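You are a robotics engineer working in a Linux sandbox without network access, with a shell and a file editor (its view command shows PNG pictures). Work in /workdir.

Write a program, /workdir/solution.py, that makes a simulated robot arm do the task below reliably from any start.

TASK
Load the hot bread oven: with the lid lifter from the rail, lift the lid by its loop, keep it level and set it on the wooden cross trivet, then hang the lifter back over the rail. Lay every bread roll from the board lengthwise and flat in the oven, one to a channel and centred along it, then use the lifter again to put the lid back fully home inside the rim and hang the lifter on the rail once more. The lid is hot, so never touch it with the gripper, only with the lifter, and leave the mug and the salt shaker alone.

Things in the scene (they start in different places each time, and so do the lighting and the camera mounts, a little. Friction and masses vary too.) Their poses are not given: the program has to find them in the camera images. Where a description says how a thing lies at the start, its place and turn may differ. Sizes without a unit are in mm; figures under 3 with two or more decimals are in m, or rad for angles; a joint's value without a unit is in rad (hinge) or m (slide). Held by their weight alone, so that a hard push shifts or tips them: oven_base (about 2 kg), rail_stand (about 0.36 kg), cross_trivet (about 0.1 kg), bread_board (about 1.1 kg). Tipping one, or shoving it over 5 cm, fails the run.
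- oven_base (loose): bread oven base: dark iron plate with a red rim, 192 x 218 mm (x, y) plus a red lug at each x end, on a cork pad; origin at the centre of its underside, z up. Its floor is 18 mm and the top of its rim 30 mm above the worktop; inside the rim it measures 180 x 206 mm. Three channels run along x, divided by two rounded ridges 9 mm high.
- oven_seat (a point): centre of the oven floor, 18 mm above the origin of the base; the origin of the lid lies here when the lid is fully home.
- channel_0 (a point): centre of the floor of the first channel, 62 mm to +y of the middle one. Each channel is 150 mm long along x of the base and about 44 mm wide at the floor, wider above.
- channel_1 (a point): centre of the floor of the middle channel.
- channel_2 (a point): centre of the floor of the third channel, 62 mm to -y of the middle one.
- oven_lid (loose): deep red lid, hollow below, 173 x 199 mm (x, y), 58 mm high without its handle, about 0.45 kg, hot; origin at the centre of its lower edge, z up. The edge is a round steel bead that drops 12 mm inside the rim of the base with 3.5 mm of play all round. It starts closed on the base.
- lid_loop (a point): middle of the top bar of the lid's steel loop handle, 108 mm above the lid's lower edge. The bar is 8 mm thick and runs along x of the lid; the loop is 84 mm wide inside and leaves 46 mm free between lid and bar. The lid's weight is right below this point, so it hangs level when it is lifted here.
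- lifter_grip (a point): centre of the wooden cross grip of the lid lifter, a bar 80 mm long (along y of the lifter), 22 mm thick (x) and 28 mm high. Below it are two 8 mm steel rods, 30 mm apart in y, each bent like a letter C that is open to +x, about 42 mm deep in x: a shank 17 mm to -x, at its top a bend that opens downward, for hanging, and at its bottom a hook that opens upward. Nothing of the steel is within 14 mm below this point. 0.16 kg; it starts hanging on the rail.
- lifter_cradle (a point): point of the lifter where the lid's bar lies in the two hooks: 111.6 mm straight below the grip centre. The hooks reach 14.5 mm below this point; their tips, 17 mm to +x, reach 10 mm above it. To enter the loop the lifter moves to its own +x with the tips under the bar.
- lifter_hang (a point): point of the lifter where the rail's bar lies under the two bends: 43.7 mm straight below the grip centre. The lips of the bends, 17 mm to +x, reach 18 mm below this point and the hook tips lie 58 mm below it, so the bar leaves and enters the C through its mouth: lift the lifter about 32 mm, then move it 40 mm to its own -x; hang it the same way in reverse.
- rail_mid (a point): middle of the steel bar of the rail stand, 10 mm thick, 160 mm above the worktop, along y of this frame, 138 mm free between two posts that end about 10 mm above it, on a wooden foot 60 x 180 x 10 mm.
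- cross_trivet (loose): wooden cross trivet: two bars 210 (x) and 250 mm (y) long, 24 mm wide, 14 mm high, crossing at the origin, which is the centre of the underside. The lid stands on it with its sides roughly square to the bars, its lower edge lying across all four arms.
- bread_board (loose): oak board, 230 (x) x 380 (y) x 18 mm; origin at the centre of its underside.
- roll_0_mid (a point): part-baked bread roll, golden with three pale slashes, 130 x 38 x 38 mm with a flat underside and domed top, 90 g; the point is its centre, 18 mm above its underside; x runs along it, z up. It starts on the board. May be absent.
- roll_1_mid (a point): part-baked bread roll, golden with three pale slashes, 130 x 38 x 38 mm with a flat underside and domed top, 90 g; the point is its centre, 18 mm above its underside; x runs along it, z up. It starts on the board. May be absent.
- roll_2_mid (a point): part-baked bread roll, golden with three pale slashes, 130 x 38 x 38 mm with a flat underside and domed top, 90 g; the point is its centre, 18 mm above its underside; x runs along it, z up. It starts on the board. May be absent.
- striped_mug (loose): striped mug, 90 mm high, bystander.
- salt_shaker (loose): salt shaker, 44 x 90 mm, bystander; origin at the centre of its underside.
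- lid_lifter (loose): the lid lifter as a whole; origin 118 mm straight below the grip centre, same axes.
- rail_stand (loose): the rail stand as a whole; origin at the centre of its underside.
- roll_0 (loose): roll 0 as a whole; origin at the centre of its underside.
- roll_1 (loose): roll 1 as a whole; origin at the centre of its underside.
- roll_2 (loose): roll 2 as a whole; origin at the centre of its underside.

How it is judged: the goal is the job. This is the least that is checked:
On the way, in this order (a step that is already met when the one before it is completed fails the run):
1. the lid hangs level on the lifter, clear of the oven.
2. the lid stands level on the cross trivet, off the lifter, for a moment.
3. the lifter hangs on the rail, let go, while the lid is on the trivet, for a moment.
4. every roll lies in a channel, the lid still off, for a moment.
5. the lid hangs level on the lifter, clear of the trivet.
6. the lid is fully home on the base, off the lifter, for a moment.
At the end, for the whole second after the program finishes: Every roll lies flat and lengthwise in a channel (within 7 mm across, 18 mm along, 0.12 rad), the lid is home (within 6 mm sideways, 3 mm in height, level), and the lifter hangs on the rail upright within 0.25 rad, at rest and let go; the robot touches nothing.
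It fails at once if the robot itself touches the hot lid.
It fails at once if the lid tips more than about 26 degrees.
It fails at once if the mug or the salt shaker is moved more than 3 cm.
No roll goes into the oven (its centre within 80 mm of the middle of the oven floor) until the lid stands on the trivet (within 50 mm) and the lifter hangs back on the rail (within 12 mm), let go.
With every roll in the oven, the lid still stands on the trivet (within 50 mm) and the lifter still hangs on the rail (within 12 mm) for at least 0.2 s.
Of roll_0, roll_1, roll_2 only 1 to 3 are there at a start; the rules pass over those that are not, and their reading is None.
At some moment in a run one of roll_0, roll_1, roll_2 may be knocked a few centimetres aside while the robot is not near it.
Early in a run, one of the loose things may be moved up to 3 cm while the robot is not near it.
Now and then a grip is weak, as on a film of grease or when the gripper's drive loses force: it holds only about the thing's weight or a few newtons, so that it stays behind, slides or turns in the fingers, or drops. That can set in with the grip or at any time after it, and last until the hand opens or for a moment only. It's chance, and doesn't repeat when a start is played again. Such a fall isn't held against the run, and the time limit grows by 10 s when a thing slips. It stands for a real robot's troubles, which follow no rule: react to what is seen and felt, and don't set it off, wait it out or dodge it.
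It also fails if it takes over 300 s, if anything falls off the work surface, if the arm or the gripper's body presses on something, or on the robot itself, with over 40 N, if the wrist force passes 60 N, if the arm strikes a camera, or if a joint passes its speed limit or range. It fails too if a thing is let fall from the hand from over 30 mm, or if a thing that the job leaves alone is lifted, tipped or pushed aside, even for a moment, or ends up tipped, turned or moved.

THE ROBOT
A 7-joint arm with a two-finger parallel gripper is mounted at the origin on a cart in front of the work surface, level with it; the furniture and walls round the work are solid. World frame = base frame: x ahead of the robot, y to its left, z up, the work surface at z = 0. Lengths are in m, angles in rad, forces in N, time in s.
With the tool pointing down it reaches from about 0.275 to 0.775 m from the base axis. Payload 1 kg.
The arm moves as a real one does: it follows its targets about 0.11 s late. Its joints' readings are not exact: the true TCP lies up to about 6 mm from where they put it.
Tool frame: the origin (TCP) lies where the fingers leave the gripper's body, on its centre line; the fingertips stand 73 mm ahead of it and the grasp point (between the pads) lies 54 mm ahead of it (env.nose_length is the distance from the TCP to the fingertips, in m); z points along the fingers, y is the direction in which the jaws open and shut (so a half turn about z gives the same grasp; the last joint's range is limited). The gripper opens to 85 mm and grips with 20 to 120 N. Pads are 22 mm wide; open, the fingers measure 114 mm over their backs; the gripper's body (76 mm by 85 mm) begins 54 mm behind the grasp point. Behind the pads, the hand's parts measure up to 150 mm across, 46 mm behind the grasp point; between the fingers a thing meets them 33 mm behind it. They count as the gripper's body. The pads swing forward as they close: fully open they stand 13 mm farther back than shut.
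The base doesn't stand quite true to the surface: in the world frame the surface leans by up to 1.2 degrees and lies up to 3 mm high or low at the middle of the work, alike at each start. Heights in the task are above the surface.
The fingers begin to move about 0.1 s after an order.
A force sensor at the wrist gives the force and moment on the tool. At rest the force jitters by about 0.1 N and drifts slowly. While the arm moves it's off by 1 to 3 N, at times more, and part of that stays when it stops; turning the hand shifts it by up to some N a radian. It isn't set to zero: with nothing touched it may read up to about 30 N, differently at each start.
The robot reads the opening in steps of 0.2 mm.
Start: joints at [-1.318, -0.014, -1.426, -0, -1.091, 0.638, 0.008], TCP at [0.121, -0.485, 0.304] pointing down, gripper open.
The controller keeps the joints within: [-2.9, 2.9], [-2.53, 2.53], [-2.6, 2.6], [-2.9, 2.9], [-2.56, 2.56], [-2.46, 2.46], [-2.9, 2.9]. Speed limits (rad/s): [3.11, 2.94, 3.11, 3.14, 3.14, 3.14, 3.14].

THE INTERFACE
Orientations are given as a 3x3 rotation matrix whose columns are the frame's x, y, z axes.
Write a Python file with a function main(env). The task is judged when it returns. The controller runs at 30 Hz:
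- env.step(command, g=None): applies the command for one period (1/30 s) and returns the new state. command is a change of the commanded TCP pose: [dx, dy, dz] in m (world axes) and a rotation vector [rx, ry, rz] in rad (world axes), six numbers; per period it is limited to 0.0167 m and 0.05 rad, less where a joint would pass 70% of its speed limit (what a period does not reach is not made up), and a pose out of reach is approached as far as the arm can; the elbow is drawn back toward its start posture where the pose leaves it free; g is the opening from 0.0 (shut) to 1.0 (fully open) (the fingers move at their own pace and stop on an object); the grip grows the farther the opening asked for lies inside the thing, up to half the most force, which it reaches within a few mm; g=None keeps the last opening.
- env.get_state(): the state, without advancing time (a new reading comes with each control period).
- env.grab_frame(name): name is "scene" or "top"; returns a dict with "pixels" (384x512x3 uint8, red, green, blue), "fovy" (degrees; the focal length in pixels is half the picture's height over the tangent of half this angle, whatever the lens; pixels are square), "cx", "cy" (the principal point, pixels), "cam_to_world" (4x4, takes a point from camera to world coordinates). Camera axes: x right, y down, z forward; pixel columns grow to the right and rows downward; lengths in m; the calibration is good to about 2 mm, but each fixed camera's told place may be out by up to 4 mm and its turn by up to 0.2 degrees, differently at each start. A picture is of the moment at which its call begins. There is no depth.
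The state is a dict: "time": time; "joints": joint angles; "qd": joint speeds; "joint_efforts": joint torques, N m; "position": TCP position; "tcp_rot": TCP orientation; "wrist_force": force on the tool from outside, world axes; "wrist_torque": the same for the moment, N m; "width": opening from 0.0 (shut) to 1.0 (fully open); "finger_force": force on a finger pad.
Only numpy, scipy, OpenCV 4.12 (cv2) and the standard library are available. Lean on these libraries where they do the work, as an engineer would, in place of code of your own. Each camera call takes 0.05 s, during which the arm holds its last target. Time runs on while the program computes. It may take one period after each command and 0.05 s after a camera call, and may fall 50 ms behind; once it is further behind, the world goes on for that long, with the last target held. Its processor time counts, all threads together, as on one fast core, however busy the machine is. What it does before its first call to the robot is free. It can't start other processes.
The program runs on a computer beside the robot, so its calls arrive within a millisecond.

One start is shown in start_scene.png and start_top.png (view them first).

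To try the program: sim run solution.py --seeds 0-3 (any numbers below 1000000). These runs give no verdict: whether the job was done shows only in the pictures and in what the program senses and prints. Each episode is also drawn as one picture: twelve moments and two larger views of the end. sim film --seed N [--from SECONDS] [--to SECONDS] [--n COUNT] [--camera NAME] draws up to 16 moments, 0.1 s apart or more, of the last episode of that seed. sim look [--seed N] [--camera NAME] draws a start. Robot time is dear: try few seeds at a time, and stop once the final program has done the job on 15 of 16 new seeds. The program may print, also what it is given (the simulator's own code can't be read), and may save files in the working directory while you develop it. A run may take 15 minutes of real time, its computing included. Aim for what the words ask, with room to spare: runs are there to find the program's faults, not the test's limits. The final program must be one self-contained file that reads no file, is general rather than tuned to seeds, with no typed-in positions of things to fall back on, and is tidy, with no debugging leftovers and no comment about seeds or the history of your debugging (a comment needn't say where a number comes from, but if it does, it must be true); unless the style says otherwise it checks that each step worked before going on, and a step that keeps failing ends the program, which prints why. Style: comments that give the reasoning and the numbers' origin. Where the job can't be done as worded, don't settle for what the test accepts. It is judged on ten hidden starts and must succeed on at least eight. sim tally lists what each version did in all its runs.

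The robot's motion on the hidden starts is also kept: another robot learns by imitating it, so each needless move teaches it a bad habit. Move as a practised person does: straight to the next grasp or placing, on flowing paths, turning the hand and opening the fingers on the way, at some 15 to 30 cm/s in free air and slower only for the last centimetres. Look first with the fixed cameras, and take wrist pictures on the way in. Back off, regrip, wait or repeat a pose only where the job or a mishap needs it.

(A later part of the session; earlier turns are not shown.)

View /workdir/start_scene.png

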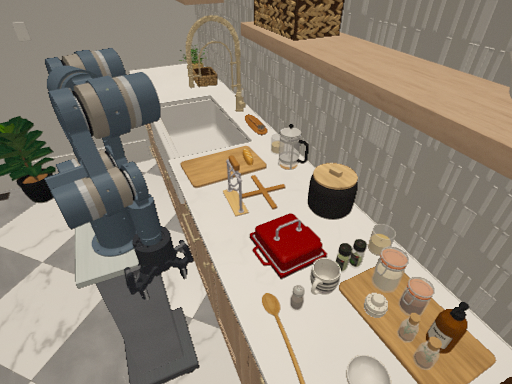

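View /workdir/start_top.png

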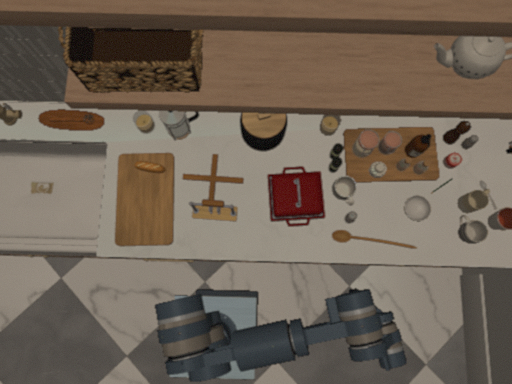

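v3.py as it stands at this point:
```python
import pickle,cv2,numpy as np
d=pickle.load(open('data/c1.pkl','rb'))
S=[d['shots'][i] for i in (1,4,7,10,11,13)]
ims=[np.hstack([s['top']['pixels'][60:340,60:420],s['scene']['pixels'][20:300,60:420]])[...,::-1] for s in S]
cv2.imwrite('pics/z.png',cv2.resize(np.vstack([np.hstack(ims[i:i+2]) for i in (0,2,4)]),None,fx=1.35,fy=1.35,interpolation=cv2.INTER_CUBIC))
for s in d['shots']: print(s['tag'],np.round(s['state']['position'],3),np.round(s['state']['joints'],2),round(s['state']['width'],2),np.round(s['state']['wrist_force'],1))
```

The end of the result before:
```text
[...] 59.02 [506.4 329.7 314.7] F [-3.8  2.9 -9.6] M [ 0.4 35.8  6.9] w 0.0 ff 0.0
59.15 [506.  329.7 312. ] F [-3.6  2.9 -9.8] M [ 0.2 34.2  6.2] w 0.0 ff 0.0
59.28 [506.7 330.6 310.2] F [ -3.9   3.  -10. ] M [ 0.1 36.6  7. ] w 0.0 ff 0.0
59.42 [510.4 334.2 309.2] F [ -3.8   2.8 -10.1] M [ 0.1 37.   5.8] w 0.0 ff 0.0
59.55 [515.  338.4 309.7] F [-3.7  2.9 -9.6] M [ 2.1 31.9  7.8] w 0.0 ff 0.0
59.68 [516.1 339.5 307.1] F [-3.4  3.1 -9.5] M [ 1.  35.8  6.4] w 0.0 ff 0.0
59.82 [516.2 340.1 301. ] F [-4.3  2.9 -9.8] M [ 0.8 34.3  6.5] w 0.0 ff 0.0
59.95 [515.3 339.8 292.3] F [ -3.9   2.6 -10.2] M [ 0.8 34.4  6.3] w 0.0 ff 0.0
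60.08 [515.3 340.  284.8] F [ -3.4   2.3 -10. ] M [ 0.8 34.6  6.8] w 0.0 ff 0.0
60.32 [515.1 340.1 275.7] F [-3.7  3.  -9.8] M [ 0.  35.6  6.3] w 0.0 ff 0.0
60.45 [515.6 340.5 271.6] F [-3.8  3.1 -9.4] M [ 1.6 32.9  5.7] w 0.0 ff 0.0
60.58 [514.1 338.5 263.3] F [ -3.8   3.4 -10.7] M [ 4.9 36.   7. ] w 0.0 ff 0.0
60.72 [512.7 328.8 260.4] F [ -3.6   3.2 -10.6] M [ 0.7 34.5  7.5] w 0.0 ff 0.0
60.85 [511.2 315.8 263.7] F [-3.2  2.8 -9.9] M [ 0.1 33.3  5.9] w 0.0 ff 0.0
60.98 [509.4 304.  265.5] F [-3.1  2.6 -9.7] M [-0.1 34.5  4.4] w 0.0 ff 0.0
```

```bash
cd /workdir; export OMP_NUM_THREADS=1; cat > plot.py <<'E'
import pickle,sys,numpy as np,cv2
def plot(seed,a=None,b=None):
    d=pickle.load(open(f'data/r{seed}.pkl','rb')); L=[l for l in d['log'] if a is None or a<=l['time']<=b]
    t=np.array([l['time'] for l in L]); P=np.array([l['position'] for l in L]); F=np.array([l['wrist_force'] for l in L]); M=np.array([l['wrist_torque'] for l in L])
    v=np.r_[0,np.linalg.norm(np.diff(P,axis=0),axis=1)/np.diff(t)]
    rows=[('xyz',P,-.45,.7),('speed',v[:,None],0,.35),('F',F-np.median(F,0),-12,12),('M',M-np.median(M,0),-1.5,1.5),('w,ff',np.array([[l['width']*85,l['finger_force']] for l in L]),0,90)]
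    W,H=1900,150; out=[]
    for n,Y,lo,hi in rows:
        im=np.full((H,W,3),255,np.uint8); X=(t-t[0])/(t[-1]-t[0])*(W-1)
        for s in range(int(t[0])+1,int(t[-1])+1):
            x=int((s-t[0])/(t[-1]-t[0])*(W-1)); cv2.line(im,(x,0),(x,H),(230,230,230))
            if n=='xyz' and (s%2==0 or t[-1]-t[0]<30): cv2.putText(im,str(s),(x,H-3),0,.4,(0,0,0))
        for y,c in zip(Y.T,((0,0,220),(0,160,0),(220,0,0))): cv2.polylines(im,[np.c_[X,np.clip((hi-y)/(hi-lo),0,1)*(H-1)].astype(np.int32)],False,c,1,cv2.LINE_AA)
        cv2.putText(im,f'{seed} {n} {lo}..{hi}',(2,12),0,.45,(0,0,0)); im[-1]=0; out.append(im)
    return np.vstack(out)
if __name__=='__main__':
    cv2.imwrite('pics/z.png',np.vstack([plot(*[x.split(':')[0]]+[float(y) for y in x.split(':')[1:]]) for x in sys.argv[1:]]))
E
python3 plot.py 0:3:28 5:28:46
```

View /workdir/pics/z.png

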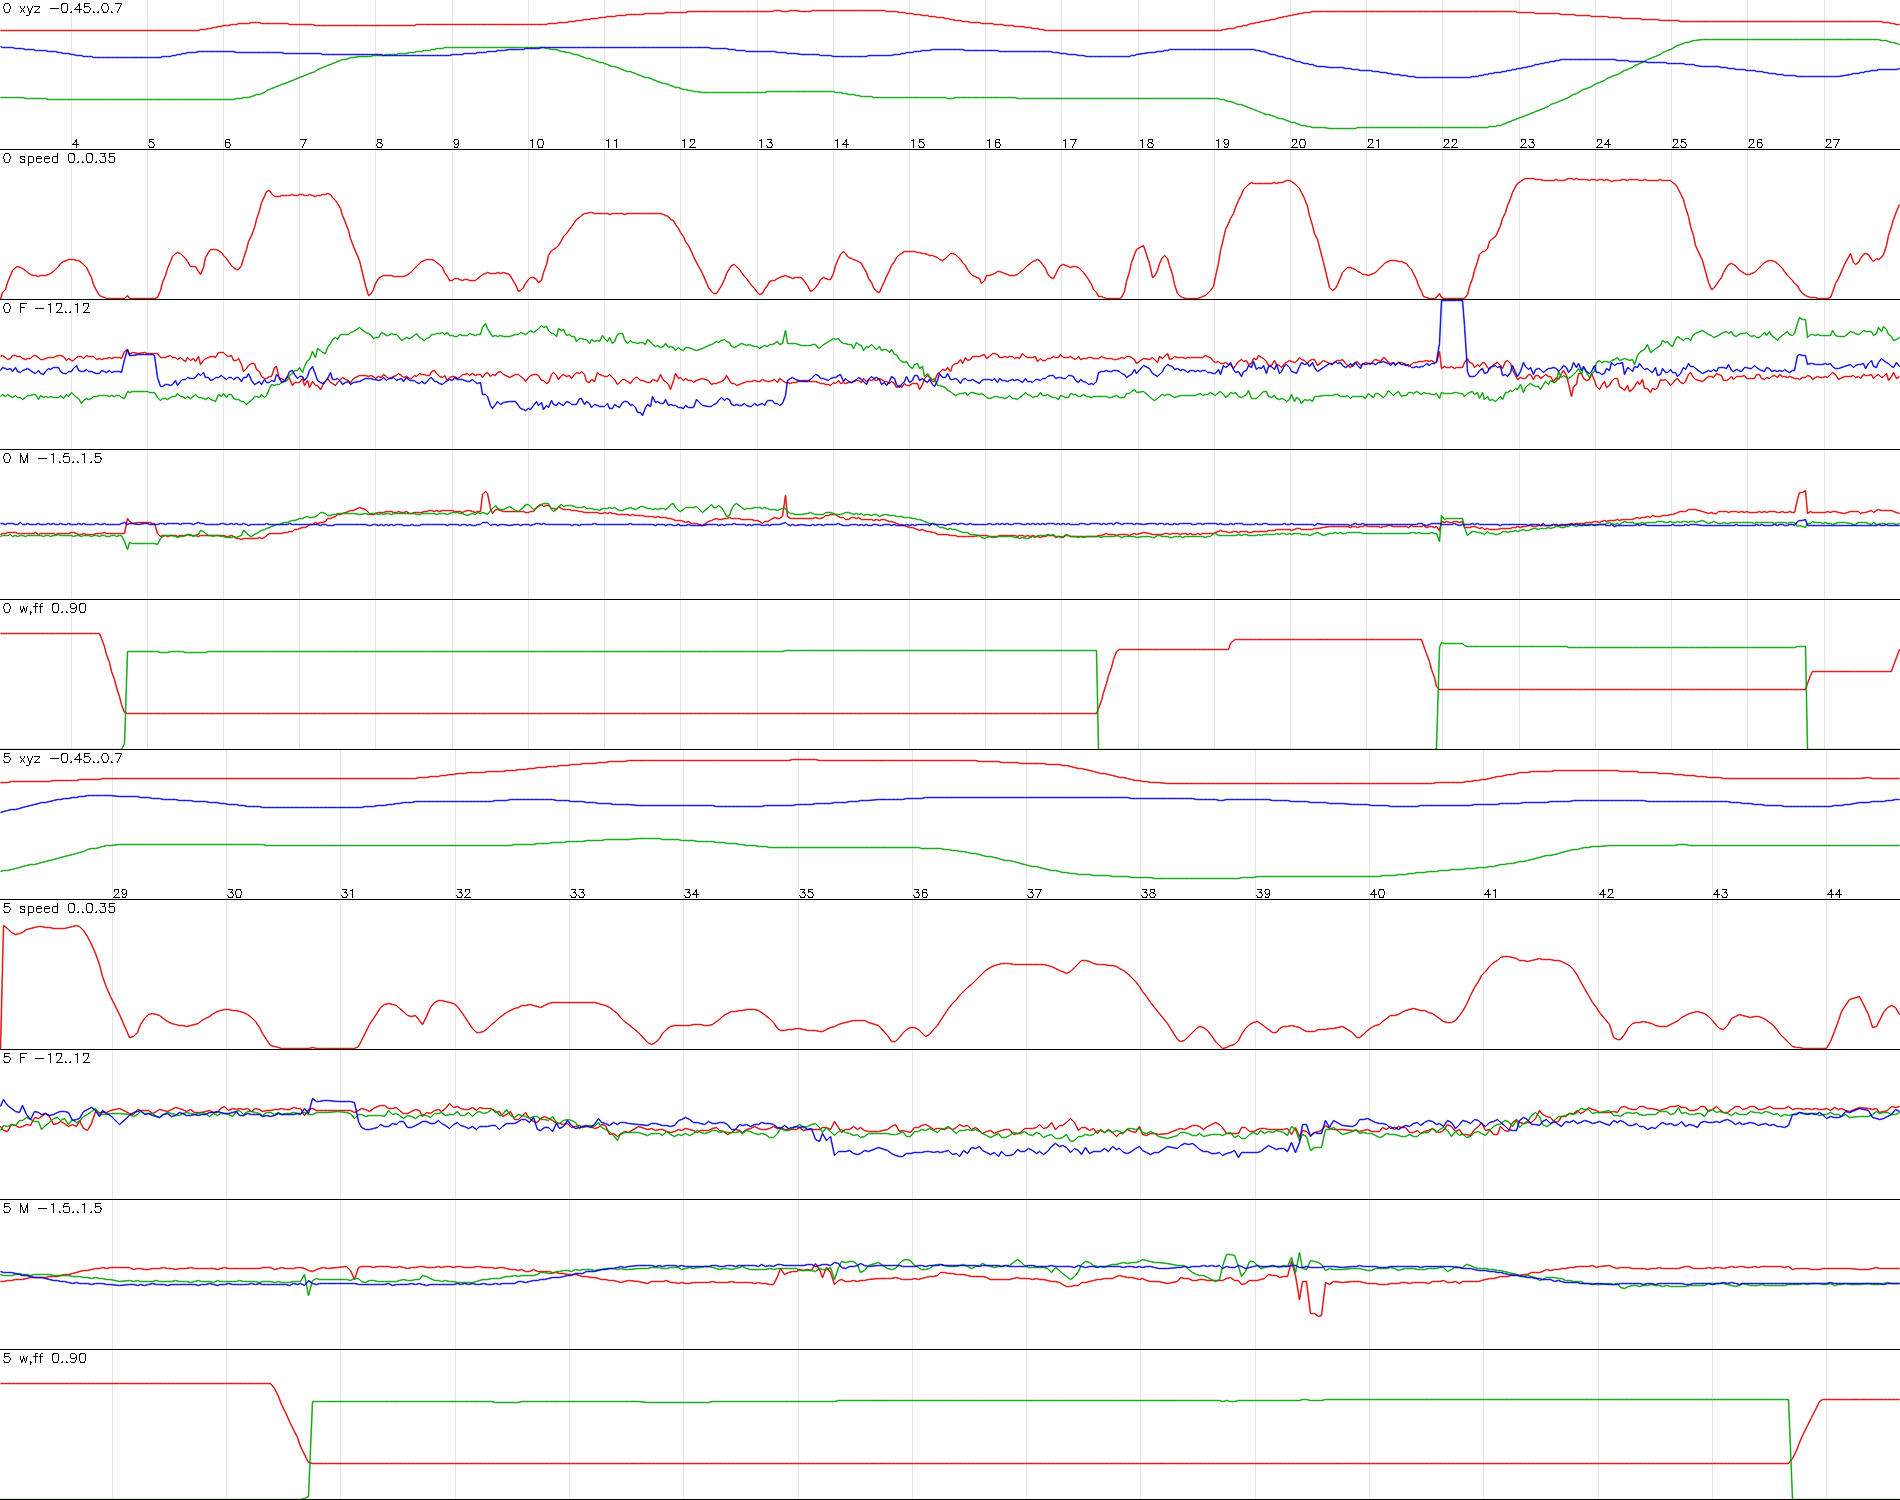

